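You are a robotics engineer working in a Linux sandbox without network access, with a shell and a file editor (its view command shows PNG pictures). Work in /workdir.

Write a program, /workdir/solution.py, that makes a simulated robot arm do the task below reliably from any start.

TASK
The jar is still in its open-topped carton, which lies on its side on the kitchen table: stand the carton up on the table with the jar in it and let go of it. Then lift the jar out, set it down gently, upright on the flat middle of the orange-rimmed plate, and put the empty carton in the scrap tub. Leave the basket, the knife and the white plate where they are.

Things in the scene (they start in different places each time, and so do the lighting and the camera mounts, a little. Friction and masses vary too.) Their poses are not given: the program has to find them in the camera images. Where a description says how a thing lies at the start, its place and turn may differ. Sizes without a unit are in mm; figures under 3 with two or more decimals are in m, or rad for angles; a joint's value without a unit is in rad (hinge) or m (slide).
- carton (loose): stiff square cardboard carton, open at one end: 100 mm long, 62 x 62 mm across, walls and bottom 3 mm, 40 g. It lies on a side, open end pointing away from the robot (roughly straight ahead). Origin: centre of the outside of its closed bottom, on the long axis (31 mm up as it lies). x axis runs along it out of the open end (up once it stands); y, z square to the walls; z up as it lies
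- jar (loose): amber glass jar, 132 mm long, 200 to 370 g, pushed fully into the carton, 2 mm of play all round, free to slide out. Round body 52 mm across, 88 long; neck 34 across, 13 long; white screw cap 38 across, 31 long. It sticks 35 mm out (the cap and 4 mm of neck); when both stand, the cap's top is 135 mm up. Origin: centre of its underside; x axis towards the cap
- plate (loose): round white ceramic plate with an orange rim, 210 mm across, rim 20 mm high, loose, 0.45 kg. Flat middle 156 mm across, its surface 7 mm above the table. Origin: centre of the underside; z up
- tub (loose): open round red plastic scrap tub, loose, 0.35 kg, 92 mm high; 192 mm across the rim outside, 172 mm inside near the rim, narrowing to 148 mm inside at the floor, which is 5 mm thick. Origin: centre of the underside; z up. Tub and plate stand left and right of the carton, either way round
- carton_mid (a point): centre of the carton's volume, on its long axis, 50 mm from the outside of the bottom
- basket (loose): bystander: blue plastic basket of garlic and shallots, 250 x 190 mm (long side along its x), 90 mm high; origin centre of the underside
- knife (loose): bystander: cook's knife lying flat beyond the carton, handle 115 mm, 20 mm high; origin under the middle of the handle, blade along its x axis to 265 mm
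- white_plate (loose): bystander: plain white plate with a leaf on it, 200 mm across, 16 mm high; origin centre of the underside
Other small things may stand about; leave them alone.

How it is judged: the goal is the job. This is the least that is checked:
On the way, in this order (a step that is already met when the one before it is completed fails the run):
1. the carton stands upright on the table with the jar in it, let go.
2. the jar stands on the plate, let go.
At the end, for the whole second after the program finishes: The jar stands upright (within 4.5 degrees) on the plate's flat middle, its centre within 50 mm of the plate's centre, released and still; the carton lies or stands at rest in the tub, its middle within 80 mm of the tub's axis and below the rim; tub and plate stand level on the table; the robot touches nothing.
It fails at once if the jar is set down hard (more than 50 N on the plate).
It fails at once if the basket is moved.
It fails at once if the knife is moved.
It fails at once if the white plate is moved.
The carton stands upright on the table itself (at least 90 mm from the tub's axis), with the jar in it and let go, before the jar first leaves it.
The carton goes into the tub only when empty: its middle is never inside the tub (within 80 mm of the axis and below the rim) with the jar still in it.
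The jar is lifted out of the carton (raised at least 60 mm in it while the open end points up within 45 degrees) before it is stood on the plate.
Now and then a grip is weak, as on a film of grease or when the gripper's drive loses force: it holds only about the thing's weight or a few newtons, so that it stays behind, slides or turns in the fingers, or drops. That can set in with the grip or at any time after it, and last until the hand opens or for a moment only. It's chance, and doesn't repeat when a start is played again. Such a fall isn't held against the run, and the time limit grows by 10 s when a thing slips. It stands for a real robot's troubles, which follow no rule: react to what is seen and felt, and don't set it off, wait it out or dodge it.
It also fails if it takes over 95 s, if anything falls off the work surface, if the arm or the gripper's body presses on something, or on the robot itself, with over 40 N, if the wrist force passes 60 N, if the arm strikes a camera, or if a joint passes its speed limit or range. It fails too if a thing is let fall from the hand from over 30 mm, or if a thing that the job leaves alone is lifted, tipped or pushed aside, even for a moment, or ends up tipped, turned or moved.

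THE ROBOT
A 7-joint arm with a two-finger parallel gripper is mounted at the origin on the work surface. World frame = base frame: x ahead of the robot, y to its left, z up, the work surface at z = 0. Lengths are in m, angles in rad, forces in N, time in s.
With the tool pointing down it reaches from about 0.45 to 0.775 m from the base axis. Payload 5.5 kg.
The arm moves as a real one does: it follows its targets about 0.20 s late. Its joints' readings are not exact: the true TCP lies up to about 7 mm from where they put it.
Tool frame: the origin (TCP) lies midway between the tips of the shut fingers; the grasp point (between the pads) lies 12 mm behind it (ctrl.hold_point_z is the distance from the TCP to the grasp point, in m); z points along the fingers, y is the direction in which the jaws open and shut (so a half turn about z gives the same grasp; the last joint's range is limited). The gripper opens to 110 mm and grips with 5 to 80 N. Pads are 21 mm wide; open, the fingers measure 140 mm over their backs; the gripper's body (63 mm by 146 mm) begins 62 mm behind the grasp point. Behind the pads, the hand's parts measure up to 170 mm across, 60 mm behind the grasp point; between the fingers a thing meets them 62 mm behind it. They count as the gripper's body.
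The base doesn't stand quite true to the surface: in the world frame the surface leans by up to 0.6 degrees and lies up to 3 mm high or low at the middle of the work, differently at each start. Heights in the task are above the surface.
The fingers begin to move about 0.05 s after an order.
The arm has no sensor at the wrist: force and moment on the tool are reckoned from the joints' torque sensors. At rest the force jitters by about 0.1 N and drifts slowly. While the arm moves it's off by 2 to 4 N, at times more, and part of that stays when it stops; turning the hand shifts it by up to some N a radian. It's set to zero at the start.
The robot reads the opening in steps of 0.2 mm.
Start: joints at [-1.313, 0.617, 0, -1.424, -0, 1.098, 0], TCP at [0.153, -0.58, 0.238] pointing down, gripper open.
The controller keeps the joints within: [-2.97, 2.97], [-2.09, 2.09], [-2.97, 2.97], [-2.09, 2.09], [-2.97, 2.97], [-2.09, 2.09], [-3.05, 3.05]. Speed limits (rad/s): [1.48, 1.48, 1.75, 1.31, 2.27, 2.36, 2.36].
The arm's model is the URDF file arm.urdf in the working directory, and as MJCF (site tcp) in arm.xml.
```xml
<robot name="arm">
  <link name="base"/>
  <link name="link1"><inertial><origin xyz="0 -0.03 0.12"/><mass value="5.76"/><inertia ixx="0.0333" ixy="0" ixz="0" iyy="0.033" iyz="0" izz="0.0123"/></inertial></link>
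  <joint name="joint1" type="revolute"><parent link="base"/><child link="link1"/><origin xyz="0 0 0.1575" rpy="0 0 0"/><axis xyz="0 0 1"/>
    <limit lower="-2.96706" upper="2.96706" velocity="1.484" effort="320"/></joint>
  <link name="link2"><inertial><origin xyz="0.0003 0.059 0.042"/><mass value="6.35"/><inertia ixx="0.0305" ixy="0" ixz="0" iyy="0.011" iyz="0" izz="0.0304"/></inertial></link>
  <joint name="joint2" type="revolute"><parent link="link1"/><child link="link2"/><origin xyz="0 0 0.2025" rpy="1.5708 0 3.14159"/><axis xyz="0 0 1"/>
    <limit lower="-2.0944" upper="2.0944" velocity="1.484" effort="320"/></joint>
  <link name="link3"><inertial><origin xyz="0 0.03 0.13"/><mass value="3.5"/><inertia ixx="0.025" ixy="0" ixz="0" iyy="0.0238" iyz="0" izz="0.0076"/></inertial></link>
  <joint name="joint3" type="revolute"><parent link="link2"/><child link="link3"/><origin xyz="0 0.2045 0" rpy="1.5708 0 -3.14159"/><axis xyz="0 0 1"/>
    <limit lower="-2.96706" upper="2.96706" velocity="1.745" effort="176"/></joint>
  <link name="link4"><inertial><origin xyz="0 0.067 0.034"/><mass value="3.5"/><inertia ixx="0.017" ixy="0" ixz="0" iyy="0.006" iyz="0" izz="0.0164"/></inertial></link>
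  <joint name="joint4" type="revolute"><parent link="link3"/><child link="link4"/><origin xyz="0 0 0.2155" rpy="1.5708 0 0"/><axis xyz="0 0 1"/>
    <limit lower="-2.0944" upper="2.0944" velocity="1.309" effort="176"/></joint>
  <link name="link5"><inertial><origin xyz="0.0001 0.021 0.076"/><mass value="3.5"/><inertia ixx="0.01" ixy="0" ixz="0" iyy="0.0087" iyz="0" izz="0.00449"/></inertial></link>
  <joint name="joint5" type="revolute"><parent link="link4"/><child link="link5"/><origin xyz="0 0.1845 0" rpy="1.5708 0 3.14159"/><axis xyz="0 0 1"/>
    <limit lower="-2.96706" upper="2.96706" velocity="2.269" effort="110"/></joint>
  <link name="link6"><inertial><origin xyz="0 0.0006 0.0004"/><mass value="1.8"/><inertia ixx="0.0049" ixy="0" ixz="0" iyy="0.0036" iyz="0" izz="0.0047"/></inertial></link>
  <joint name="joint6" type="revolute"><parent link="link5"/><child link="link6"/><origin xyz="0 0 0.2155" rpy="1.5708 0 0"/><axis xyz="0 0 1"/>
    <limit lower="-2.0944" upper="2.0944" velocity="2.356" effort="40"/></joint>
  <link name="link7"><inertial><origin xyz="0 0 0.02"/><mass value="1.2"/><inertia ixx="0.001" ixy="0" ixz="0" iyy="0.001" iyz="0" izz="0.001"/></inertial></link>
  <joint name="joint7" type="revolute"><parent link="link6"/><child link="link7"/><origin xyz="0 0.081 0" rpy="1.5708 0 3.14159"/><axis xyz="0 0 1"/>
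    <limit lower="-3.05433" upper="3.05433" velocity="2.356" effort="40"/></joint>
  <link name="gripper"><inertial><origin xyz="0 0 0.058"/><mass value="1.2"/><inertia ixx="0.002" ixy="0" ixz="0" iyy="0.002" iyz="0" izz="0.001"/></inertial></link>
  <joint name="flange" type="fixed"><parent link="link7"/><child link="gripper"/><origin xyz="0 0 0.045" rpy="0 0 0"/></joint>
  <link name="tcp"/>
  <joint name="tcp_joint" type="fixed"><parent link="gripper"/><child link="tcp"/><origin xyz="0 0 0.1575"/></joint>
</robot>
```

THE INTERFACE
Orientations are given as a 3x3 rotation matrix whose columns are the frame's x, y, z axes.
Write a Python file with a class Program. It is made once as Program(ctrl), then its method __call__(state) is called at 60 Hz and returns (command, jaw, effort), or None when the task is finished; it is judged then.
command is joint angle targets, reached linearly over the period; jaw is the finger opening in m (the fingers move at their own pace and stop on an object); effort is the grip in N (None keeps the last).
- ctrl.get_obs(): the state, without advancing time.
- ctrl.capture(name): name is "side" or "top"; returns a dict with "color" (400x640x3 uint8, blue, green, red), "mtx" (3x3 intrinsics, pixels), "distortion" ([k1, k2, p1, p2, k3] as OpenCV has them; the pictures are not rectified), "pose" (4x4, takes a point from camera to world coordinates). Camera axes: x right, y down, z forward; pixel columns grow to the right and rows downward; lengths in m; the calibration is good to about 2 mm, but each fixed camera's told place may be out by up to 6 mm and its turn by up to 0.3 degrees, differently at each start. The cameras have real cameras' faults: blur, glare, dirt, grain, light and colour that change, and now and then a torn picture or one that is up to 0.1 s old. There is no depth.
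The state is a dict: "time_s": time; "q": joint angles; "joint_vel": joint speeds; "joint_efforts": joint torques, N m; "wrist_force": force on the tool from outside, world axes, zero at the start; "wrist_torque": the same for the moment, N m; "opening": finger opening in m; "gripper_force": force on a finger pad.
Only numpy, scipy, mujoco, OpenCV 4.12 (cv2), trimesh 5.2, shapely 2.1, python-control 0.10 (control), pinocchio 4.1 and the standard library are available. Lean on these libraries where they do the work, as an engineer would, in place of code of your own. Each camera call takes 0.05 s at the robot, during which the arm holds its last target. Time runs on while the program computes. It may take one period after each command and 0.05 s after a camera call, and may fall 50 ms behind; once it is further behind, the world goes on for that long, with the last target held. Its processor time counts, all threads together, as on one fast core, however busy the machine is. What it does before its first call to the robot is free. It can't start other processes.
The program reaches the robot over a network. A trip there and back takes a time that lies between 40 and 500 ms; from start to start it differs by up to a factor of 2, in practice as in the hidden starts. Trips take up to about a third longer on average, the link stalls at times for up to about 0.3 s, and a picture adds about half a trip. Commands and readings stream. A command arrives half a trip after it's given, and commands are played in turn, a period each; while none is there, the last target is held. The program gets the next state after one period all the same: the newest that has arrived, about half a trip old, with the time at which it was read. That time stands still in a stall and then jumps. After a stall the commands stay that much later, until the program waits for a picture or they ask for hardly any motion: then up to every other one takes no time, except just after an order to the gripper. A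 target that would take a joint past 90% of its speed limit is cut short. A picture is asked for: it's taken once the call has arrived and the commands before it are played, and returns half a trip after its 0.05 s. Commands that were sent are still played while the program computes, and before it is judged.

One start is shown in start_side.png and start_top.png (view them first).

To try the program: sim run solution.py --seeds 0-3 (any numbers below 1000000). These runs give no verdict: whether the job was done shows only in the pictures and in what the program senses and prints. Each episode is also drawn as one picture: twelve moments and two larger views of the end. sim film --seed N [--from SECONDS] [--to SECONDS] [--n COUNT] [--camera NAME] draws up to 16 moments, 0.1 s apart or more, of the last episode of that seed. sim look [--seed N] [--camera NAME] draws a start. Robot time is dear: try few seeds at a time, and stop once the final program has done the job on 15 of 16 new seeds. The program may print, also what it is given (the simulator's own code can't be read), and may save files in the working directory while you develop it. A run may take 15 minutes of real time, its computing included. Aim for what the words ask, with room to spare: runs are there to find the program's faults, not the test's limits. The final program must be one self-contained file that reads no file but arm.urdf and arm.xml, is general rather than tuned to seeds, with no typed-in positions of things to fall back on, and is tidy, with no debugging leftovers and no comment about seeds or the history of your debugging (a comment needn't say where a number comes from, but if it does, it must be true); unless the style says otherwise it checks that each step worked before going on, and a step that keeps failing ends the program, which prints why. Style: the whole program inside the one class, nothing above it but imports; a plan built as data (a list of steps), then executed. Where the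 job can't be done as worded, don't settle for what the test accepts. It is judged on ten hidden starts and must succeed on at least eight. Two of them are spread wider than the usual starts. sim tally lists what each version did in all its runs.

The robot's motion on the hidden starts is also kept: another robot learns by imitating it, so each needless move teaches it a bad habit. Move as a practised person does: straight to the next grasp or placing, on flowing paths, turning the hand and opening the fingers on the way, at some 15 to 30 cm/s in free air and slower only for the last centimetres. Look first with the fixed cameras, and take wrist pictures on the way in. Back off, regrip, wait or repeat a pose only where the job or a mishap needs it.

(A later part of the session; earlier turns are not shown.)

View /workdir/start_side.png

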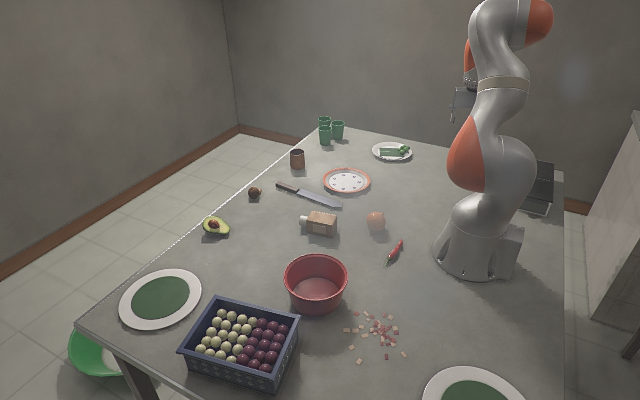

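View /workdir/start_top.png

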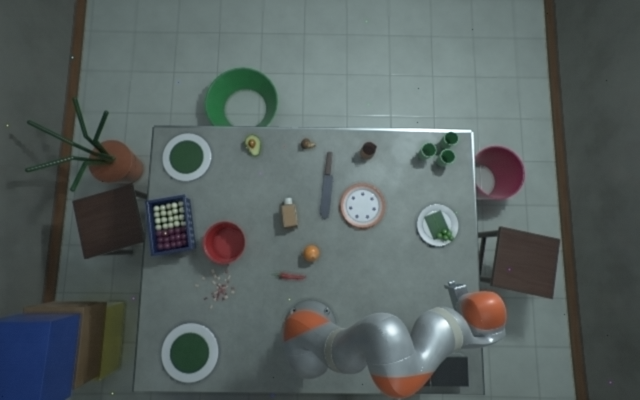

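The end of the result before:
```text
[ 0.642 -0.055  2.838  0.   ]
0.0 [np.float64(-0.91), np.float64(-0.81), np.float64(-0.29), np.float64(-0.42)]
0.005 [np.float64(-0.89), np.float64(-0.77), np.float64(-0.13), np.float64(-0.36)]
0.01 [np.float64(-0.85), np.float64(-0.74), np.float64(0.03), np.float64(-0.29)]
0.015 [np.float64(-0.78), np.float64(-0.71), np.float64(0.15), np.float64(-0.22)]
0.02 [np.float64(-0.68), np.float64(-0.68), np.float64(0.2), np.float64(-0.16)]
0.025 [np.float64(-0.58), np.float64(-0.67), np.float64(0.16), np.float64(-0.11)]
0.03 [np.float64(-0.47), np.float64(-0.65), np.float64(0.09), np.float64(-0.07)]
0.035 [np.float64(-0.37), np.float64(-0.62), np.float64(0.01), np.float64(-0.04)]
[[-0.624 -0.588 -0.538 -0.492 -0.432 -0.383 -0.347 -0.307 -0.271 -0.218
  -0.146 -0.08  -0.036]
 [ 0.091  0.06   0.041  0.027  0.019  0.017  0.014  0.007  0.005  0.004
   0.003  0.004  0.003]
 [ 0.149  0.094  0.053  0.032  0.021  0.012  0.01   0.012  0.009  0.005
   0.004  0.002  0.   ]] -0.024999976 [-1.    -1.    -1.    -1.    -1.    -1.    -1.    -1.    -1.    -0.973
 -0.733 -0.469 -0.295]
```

```bash
cd /workdir; PYTHONPATH=dev python - <<'E'
from ed import R
import ed
s=ed.s
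a=s.index('    def _find_again'); b=s.index('    def _jar_in_place')
R(s[a:b],'''    def _find_again(self):
        """Finds carton and jar wherever they have got to, once two looks in a row agree."""
        before = None
        for _ in range(8):
            self._look()
            carton = self._find_carton()
            jar, packed = self._find_jar(carton)
            now = np.r_[carton[:2], jar[:2]]
            if before is not None and np.abs(now - before).max() < 0.006:
                if packed:
                    carton = np.r_[carton[:2], jar[2:]]    # the cap tells which end is open
                self.place, self.packed = {"carton": carton, "jar": jar}, packed
                self.carton_stood |= packed and self._stands("carton")
                return
            before = now
        raise self.Mishap("the things do not come to rest")

    def _find_carton(self):
        """A standing carton keeps the place known by feel, unless the cameras show that it has left it."""
        (seen, score), felt = self._locate("carton"), self.place.get("carton")
        if score < self.LEAST_SCORE:
            raise self.Mishap("the carton is not seen")
        unmoved = felt is not None and seen[3] == felt[3] == self.UP and np.linalg.norm((seen - felt)[:2]) < 0.012
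        return felt if unmoved else seen

    def _find_jar(self, carton):
        """The jar's place, and whether it is in the carton (lying, it may have slid out some way)."""
        if self._jar_delivered() and self._jar_in_place():
            return self.place["jar"], False
        cap, top = self.shapes["packed carton"][1:], self.views[:1]
        if carton[3] == self.UP:
            inside, _ = self._fit(cap, carton, (0, 1), top)
            if np.linalg.norm(inside[:2] - carton[:2]) > 0.018:
                inside = carton
        else:
            inside = max((np.r_[carton[:2] + slide * self._unit(yaw), yaw, 0]
                          for yaw in (carton[2], carton[2] + np.pi) for slide in np.arange(0, 0.065, 0.005)),
                         key=lambda place: self._score(cap, place))
        cap_shows = self._agreement(cap, inside, top)
        for view in self.views:
            view.evidence[self._mask(view, self.shapes["carton"], carton, 3) > 0] = 0
        loose, score = self._locate("jar")
        if score > self.LEAST_SCORE and cap_shows < 0.4:
            return loose, False
        if cap_shows > 0:
            return inside, True
        raise self.Mishap("the jar is not seen")

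''')
R('''        place, score = max(fits, key=lambda fit: fit[1])
        if score < 1e-3:
            raise self.Mishap(f"the {name} is not seen")
        return place
''','''        return max(fits, key=lambda fit: fit[1])
''')
R('''for the place, lying or standing, that best explains the pictures."""''','''for the (place, score), lying or standing, that best explains the pictures."""''')
R('rough = self._locate("carton")','rough = self._find_carton()')
R('''        if not self._within("carton", self.tub, self.TUB.allowed):
            self._update_carton()
''','''        self.place["carton"] = self._find_carton()
''')
R('self.place["carton"]) > 1e-3','self.place["carton"]) > self.LEAST_SCORE')
R('''    CELL = 0.005 ''','''    LEAST_SCORE = 1e-3                   # square metres of evidence for a thing to count as seen
    CELL = 0.005 ''')
# grips
R('''    # height: of the grasp point over the thing's underside; along: its distance from the thing's bottom.
''','''    # width: least and most that the fingers may close to; gap: their opening on the way in;
    # height: of the grasp point over the thing's underside; along: its distance from the thing's bottom.
''')
s=ed.s; a=s.index('        "packed carton": SimpleNamespace'); b=s.index('    }\n\n    CARD')
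R(s[a:b],'''        "packed carton": SimpleNamespace(width=(0.058, 0.067), gap=0.110, effort=16.0, height=0.040, along=0.072),
        "lying jar": SimpleNamespace(width=(0.047, 0.057), gap=0.080, effort=18.0, height=0.031, along=0.064),
        "cap": SimpleNamespace(width=(0.035, 0.042), gap=0.085, effort=13.0, height=0.121),
        "standing carton": SimpleNamespace(width=(0.058, 0.090), gap=0.110, effort=9.0, height=0.078),
        "lying carton": SimpleNamespace(width=(0.058, 0.070), gap=0.110, effort=9.0, height=0.045),
''')
R('''        yield from self._wait(0.15)
        for _ in range(2):''','''        least, most = grip.width
        yield from self._wait(0.15)
        for _ in range(2):''')
R('''self.state["opening"] < grip.width + 0.003)
            if abs(self.state["opening"] - grip.width) > 0.005:''','''self.state["opening"] < most)
            if not least < self.state["opening"] < most:''')
R('''width, self.grip = self.grip.width, None
        self.jaw = width + 0.028''','''width, self.grip = self.state["opening"], None
        self.jaw = min(width + 0.024, 0.11)''')
R('self.grip.width / 2','self.grip.width[0] / 2')
# low carry
R('''        route = self._route(landing[0][0], self.grip.height + 0.015, self.WIDTH[name] * 0.7, name)
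        yield from self._move(route + landing[1:], touch_below=goal[2] + 0.03)
''','''        stops, speed = [self.pose, landing[0][0]], self.TRAVEL
        if name == "jar":    # glass goes more gently, and low over the table once it is clear of the carton
            speed = self.GLASS_TRAVEL
            line = self._between(*stops, 30)
            stops[1:1] = [np.r_[pose[:2], stops[1][2], pose[3:]] for pose in line[:-4]
                          if np.linalg.norm(pose[:2] - self.pose[:2]) > 0.17
                          and np.linalg.norm(pose[:2] - self.tub) > 0.17][:1]
        route = [(pose, speed) for start, end in zip(stops, stops[1:])
                 for pose in self._route(start, end, self.grip.height + 0.015, self.WIDTH[name] * 0.7, name)]
        yield from self._move(route + landing[1:], touch_below=goal[2] + 0.03)
''')
R('''    TRAVEL, APPROACH, CREEP, TURN = 0.28, 0.13, 0.012, 1.0    # m/s, m/s, m/s, rad/s
''','''    TRAVEL, GLASS_TRAVEL, APPROACH, CREEP = 0.28, 0.2, 0.13, 0.012    # m/s
    TURN = 1.0             # rad/s
''')
R('''        legs = self._route(above, self.ctrl.hold_point_z + 0.003, 0.06)
''','''        legs = [(pose, self.TRAVEL) for pose in self._route(self.pose, above, 0.016, 0.06)]
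''')
R('''    def _route(self, goal, hang, radius, carried=None):
        """Legs to `goal` like a string''','''    def _route(self, start, goal, hang, radius, carried=None):
        """Poses from `start` to `goal` like a string''')
R('line = self._between(self.pose, goal, 30)','line = self._between(start, goal, 30)')
R('''[(np.r_[line[i, :2], height[i], line[i, 3:]], self.TRAVEL) for i in corners] + [(goal, self.TRAVEL)]''','''[np.r_[line[i, :2], height[i], line[i, 3:]] for i in corners] + [goal]''')
E
python - <<'E'
s=open('/workdir/dev/logger.py').read()
a=s.index('    def _update_carton');b=s.index('    def _check_carton_in_tub')
s=s[:a]+'''    def _find_carton(s):
        r=_Base._find_carton(s); a=s.place.get('carton')
        if a is not None and r is not a and s.tag!='survey': print(' carton moved',a.round(3),r.round(3))
        return r
'''+s[b:]
open('/workdir/dev/logger.py','w').write(s)
E
sed -i 's/s.grip.width+.012/s.grip.width[0]+.008/' dev/mkinj.py
python dev/mkinj.py injA turn_upright:0:1.25 carry_to:0:2.4 carry_to:2:1.5
sim run dev/injA.py --seeds 7,9,10,11
```

```text
seed 7: ran (74.84 s, 0.37 s of it while the program computed)
  peaks (forces smoothed over 0.04 s; joint_speed as a share of its limit): {'wrist_N': 21.03, 'joint_speed': 0.7}
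  printed:
    log 16017896396
    6.1 s, stand the carton up: the load slipped out of the fingers
     found {'carton': [0.639, -0.058, 5.798, 0.0], 'jar': [0.662, -0.07, 5.798, 0.0]} True
     upright z 81.0 table 2.5 shift [-2.  4.] views 1 [ 0.662 -0.045 -0.068  1.571]
    21.1 s, put the jar on the plate: the load slipped out of the fingers
     found {'carton': [0.662, -0.045, -0.068, 1.571], 'jar': [0.415, -0.271, 0.617, 0.0]} False
    36.5 s, stand the jar up if it has fallen: the jar turned in the fingers, to 22 degrees
     found {'carton': [0.662, -0.045, -0.068, 1.571], 'jar': [0.602, -0.242, 2.627, 0.0]} False
     upright z 73.2 table 2.5 shift [-2.  4.] views 1 [ 0.606 -0.285  0.063  1.571]
     landed jar dz -1.3
     jar agreement -0.01
    60.1 s, put the carton in the tub: the load slipped out of the fingers
     jar agreement -0.06
     jar agreement -0.02
     found {'carton': [0.598, 0.386, 1.288, 0.0], 'jar': [0.419, -0.268, -0.067, 1.571]} False
     landed carton dz -2.6
     jar agreement -0.25
     tub score 94.0
    Done: the jar stands on the plate and the carton is in the tub.
      0.0:survey 0.0:grasp_to_turn 4.2:turn_upright 6.1:survey 9.1:grasp_to_turn 12.6:turn_upright 15.6:check_upright 15.6:release 16.1:grasp_from_above 18.2:carry_to 21.1:survey 23.4:grasp_to_turn 28.9:turn_upright 34.0:check_upright 36.5:survey 39.4:grasp_to_turn 44.5:turn_upright 49.2:check_upright 49.2:release 49.6:grasp_from_above 51.8:carry_to 54.4:release 54.6:check_jar_on_plate 54.6:grasp_from_above 58.0:carry_to 60.1:survey 64.1:grasp_from_above 68.8:carry_to 71.9:release 72.1:withdraw 73.1:check_carton_in_tub
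seed 9: ran (28.69 s, 0.2 s of it while the program computed)
  peaks (forces smoothed over 0.04 s; joint_speed as a share of its limit): {'wrist_N': 13.69, 'joint_speed': 0.7}
  printed:
    log 16018150815
    6.1 s, stand the carton up: the load slipped out of the fingers
     found {'carton': [0.622, 0.084, 0.344, 0.0], 'jar': [0.641, 0.091, 0.344, 0.0]} True
     upright z 82.3 table 2.4 shift [-8.9 -3.6] views 1 [0.648 0.125 0.19  1.571]
    18.8 s, put the jar on the plate: the load slipped out of the fingers
    21.2 s, find the things: the carton is not seen
    23.7 s, find the things: the carton is not seen
    25.7 s, find the things: the carton is not seen
    27.0 s, find the things: the carton is not seen
    Stopping: could not find the things in 4 tries.
      0.0:survey 0.0:grasp_to_turn 4.3:turn_upright 6.1:survey 9.3:grasp_to_turn 12.9:turn_upright 15.8:check_upright 15.8:release 16.2:grasp_from_above 18.2:carry_to 18.8:survey 21.2:survey 23.7:survey 25.7:survey
seed 10: ran (51.23 s, 0.4 s of it while the program computed)
  peaks (forces smoothed over 0.04 s; joint_speed as a share of its limit): {'wrist_N': 19.69, 'joint_speed': 0.7}
  printed:
    log 16017905647
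    6.4 s, stand the carton up: the load slipped out of the fingers
     found {'carton': [0.615, 0.101, -0.073, 0.0], 'jar': [0.625, 0.101, -0.073, 0.0]} True
     upright z 76.0 table 3.6 shift [ 1.3 -1.4] views 1 [0.641 0.139 0.214 1.571]
    22.4 s, put the jar on the plate: the load slipped out of the fingers
     found {'carton': [0.641, 0.139, 0.214, 1.571], 'jar': [0.588, -0.204, 4.314, 0.0]} False
     upright z 71.2 table 3.6 shift [ 1.3 -1.4] views 1 [ 0.62  -0.213 -0.331  1.571]
     landed jar dz 1.2
     jar agreement 0.40
    45.9 s, put the carton in the tub: the load slipped out of the fingers
     jar agreement 0.25
     jar agreement 0.21
     found {'carton': [0.444, 0.347, 0.326, 1.571], 'jar': [0.43, -0.434, -0.79, 1.571]} False
    Done: the jar stands on the plate and the carton is in the tub.
      0.0:survey 0.0:grasp_to_turn 4.3:turn_upright 6.4:survey 9.7:grasp_to_turn 13.5:turn_upright 16.9:check_upright 16.9:release 17.3:grasp_from_above 19.4:carry_to 22.4:survey 24.7:grasp_to_turn 29.9:turn_upright 34.1:check_upright 34.1:release 34.5:grasp_from_above 36.5:carry_to 39.5:release 39.7:check_jar_on_plate 39.7:grasp_from_above 43.8:carry_to 45.9:survey
seed 11: ran (5.3 s, 0.18 s of it while the program computed)
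  peaks (forces smoothed over 0.04 s; joint_speed as a share of its limit): {'wrist_N': 1.7, 'joint_speed': 0.3}
  printed:
    log 16018251248
    0.0 s, find the things: the tub or the plate is not seen
    0.0 s, find the things: the tub or the plate is not seen
    0.0 s, stand the carton up: there is no way to grasp the carton
    2.1 s, find the things: the jar is not seen
    3.5 s, find the things: the carton is not seen
    Stopping: could not find the things in 4 tries.
      0.0:survey 0.0:survey 0.0:survey 0.0:grasp_to_turn 0.0:survey 2.1:survey
seed 7 drawn, picture: /workdir/pics/film_28_7.png
seed 9 drawn, picture: /workdir/pics/film_28_9.png
seed 10 drawn, picture: /workdir/pics/film_28_10.png
seed 11 drawn, picture: /workdir/pics/film_28_11.png
4 run
```

```bash
cd /workdir; python dev/rows.py 8251248:0 8251248:4 8150815:0 8150815:-2 7896396:-2 7905647:-2; python - <<'E'
import pickle,glob,cv2,numpy as np
log,pics=pickle.load(open(glob.glob('data/run_*8251248.pkl')[0],'rb'))
cv2.imwrite('/tmp/b.png',np.vstack([np.hstack([p[1]['color'] for p in pics[i:6:2]]) for i in (0,1)]))
log,pics=pickle.load(open(glob.glob('data/run_*7896396.pkl')[0],'rb'))
print([(i,p[0],round(log[p[2]][0]['time_s'],1)) for i,p in enumerate(pics)])
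E
```

View /tmp/a.png

View /tmp/b.png

```text
[(0, 'top', 0.0), (1, 'side', 0.0), (2, 'top', 9.1), (3, 'side', 9.1), (4, 'top', 9.1), (5, 'side', 9.1), (6, 'top', 15.6), (7, 'top', 23.4), (8, 'side', 23.4), (9, 'top', 23.4), (10, 'side', 23.4), (11, 'top', 34.0), (12, 'top', 34.0), (13, 'side', 34.0), (14, 'top', 39.4), (15, 'side', 39.4), (16, 'top', 39.4), (17, 'side', 39.4), (18, 'top', 49.2), (19, 'top', 54.6), (20, 'side', 54.6), (21, 'top', 64.1), (22, 'side', 64.1), (23, 'top', 64.1), (24, 'side', 64.1), (25, 'top', 73.1), (26, 'side', 73.1)]
```

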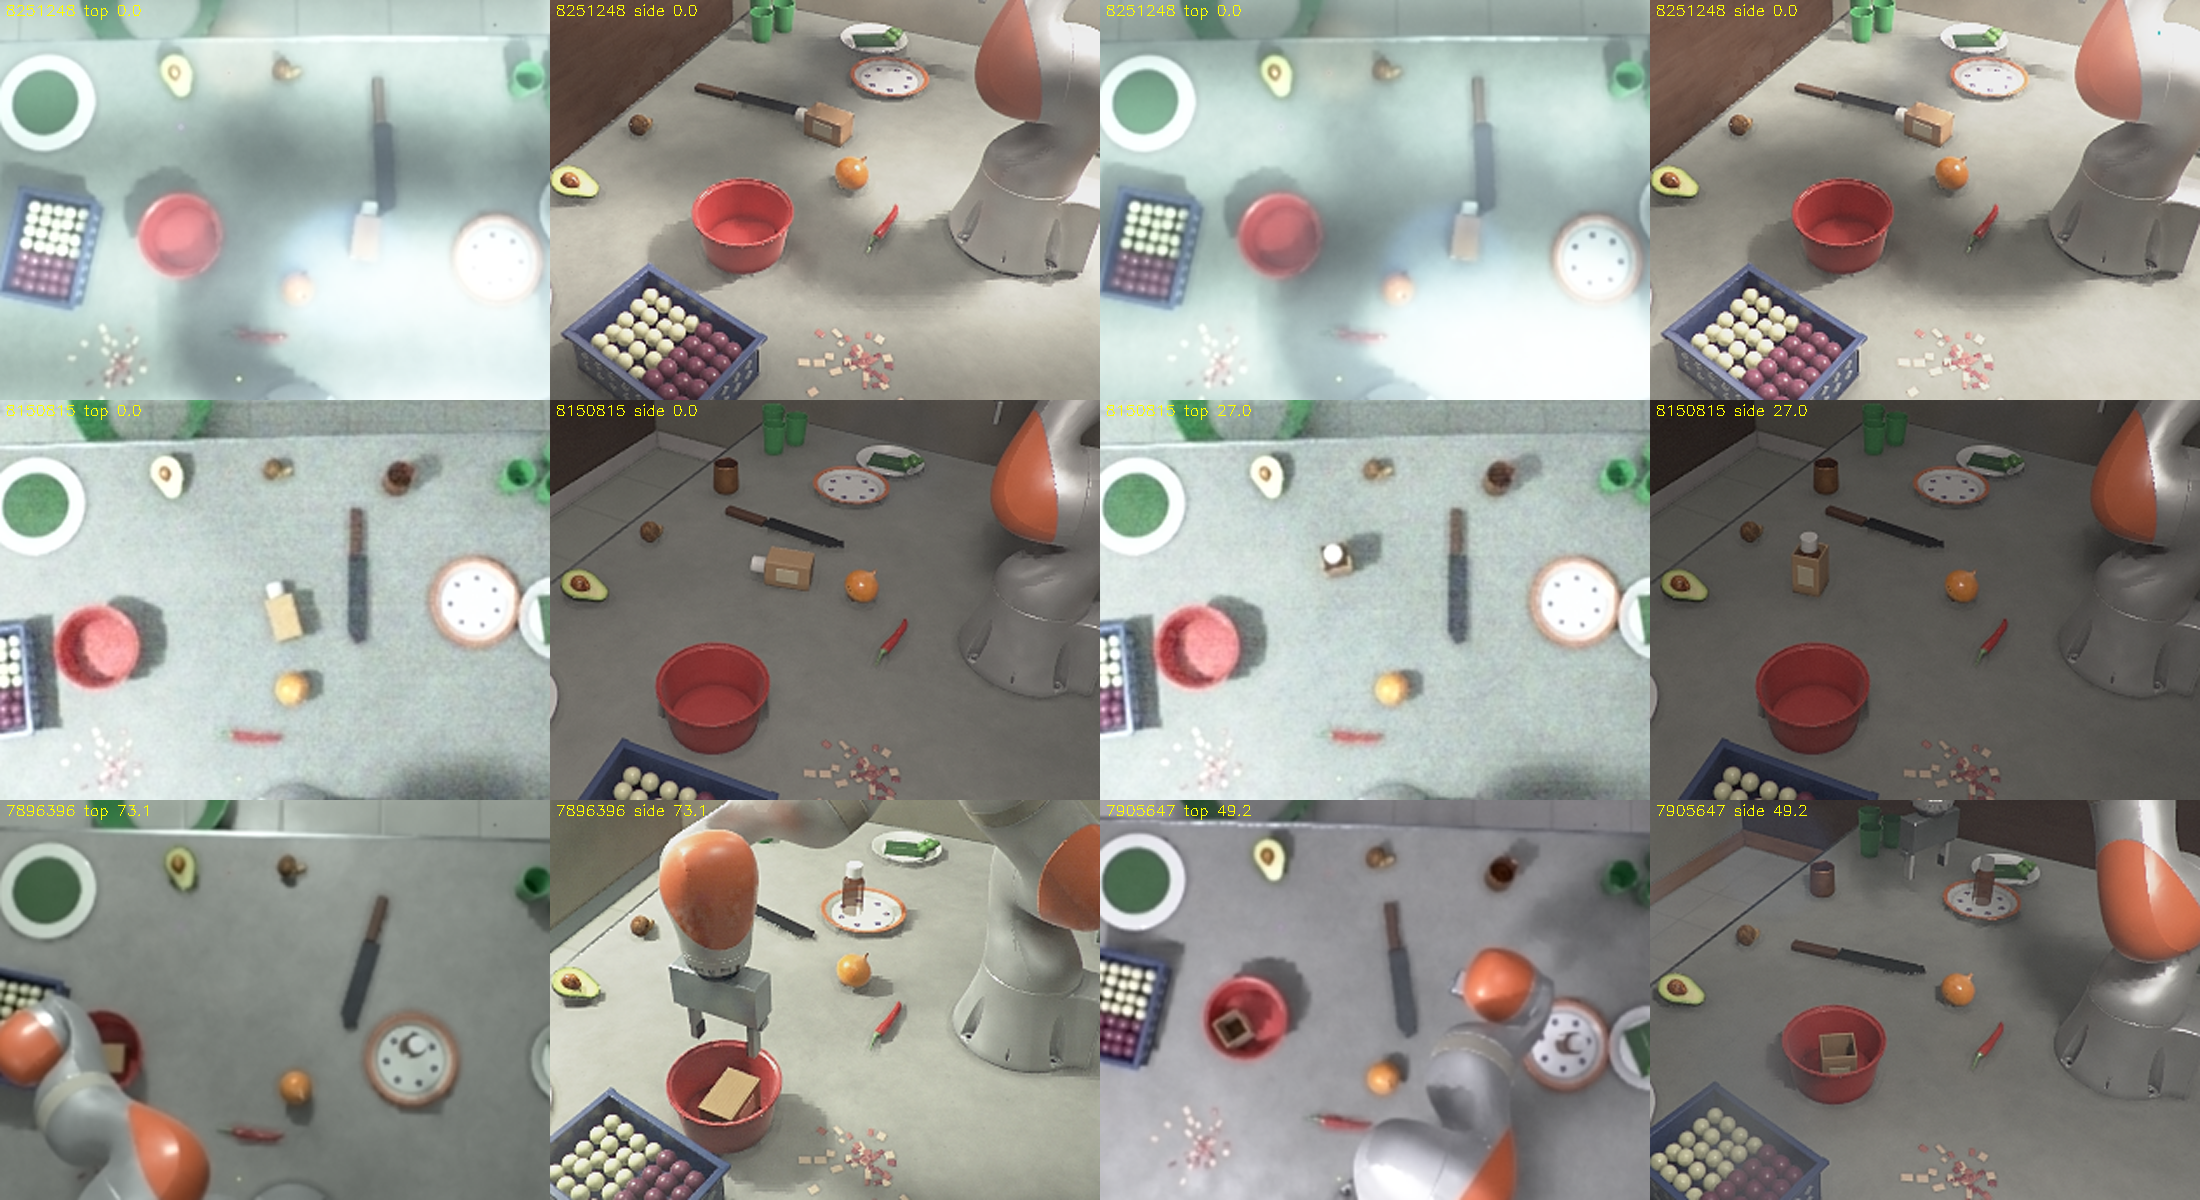

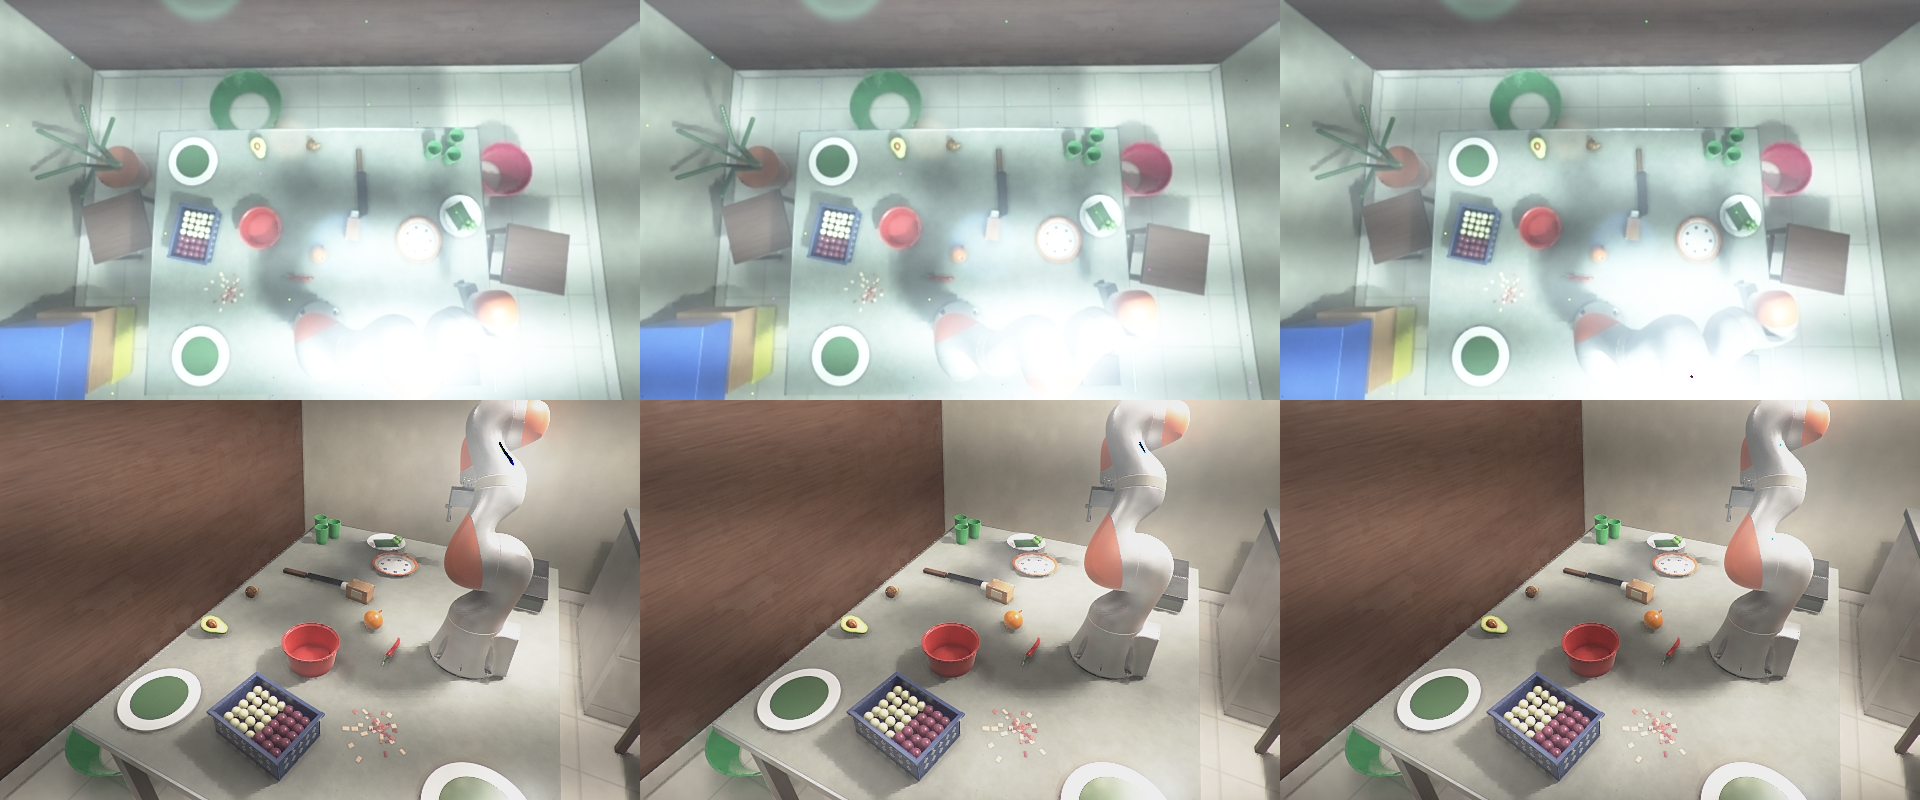

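```bash
cd /workdir; sed -i '/print/d; s/range(2)/range(1)/; s/if s.n==1:/if s.n==1:\n            s.q=np.array(st["q"])/' dev/cap.py; sim run dev/cap.py --seeds 9-44 | tail -1; python - <<'E'
import pickle,glob,cv2,numpy as np
fs=sorted(glob.glob('data/cap_*.pkl'))[8:];t=[]
for i,f in enumerate(fs):
    o=dict(pickle.load(open(f,'rb'))[:2]);a=np.vstack([o['top']['color'][130:290,190:470],o['side']['color'][140:320,200:480]]).copy();cv2.putText(a,str(i+8),(3,14),0,.5,(0,0,255),2);t.append(a)
t+=[t[0]*0]*4
cv2.imwrite('/tmp/a.png',np.vstack([np.hstack(t[i:i+8]) for i in range(0,40,8)]))
E
cp /tmp/a.png /tmp/b.png; python dev/rows.py 7896396:9 7896396:12 7896396:14 7896396:18
```

View /tmp/b.png

View /tmp/a.png

```text
36 run
Traceback (most recent call last):
  File "<stdin>", line 5, in <module>
IndexError: list index out of range
```

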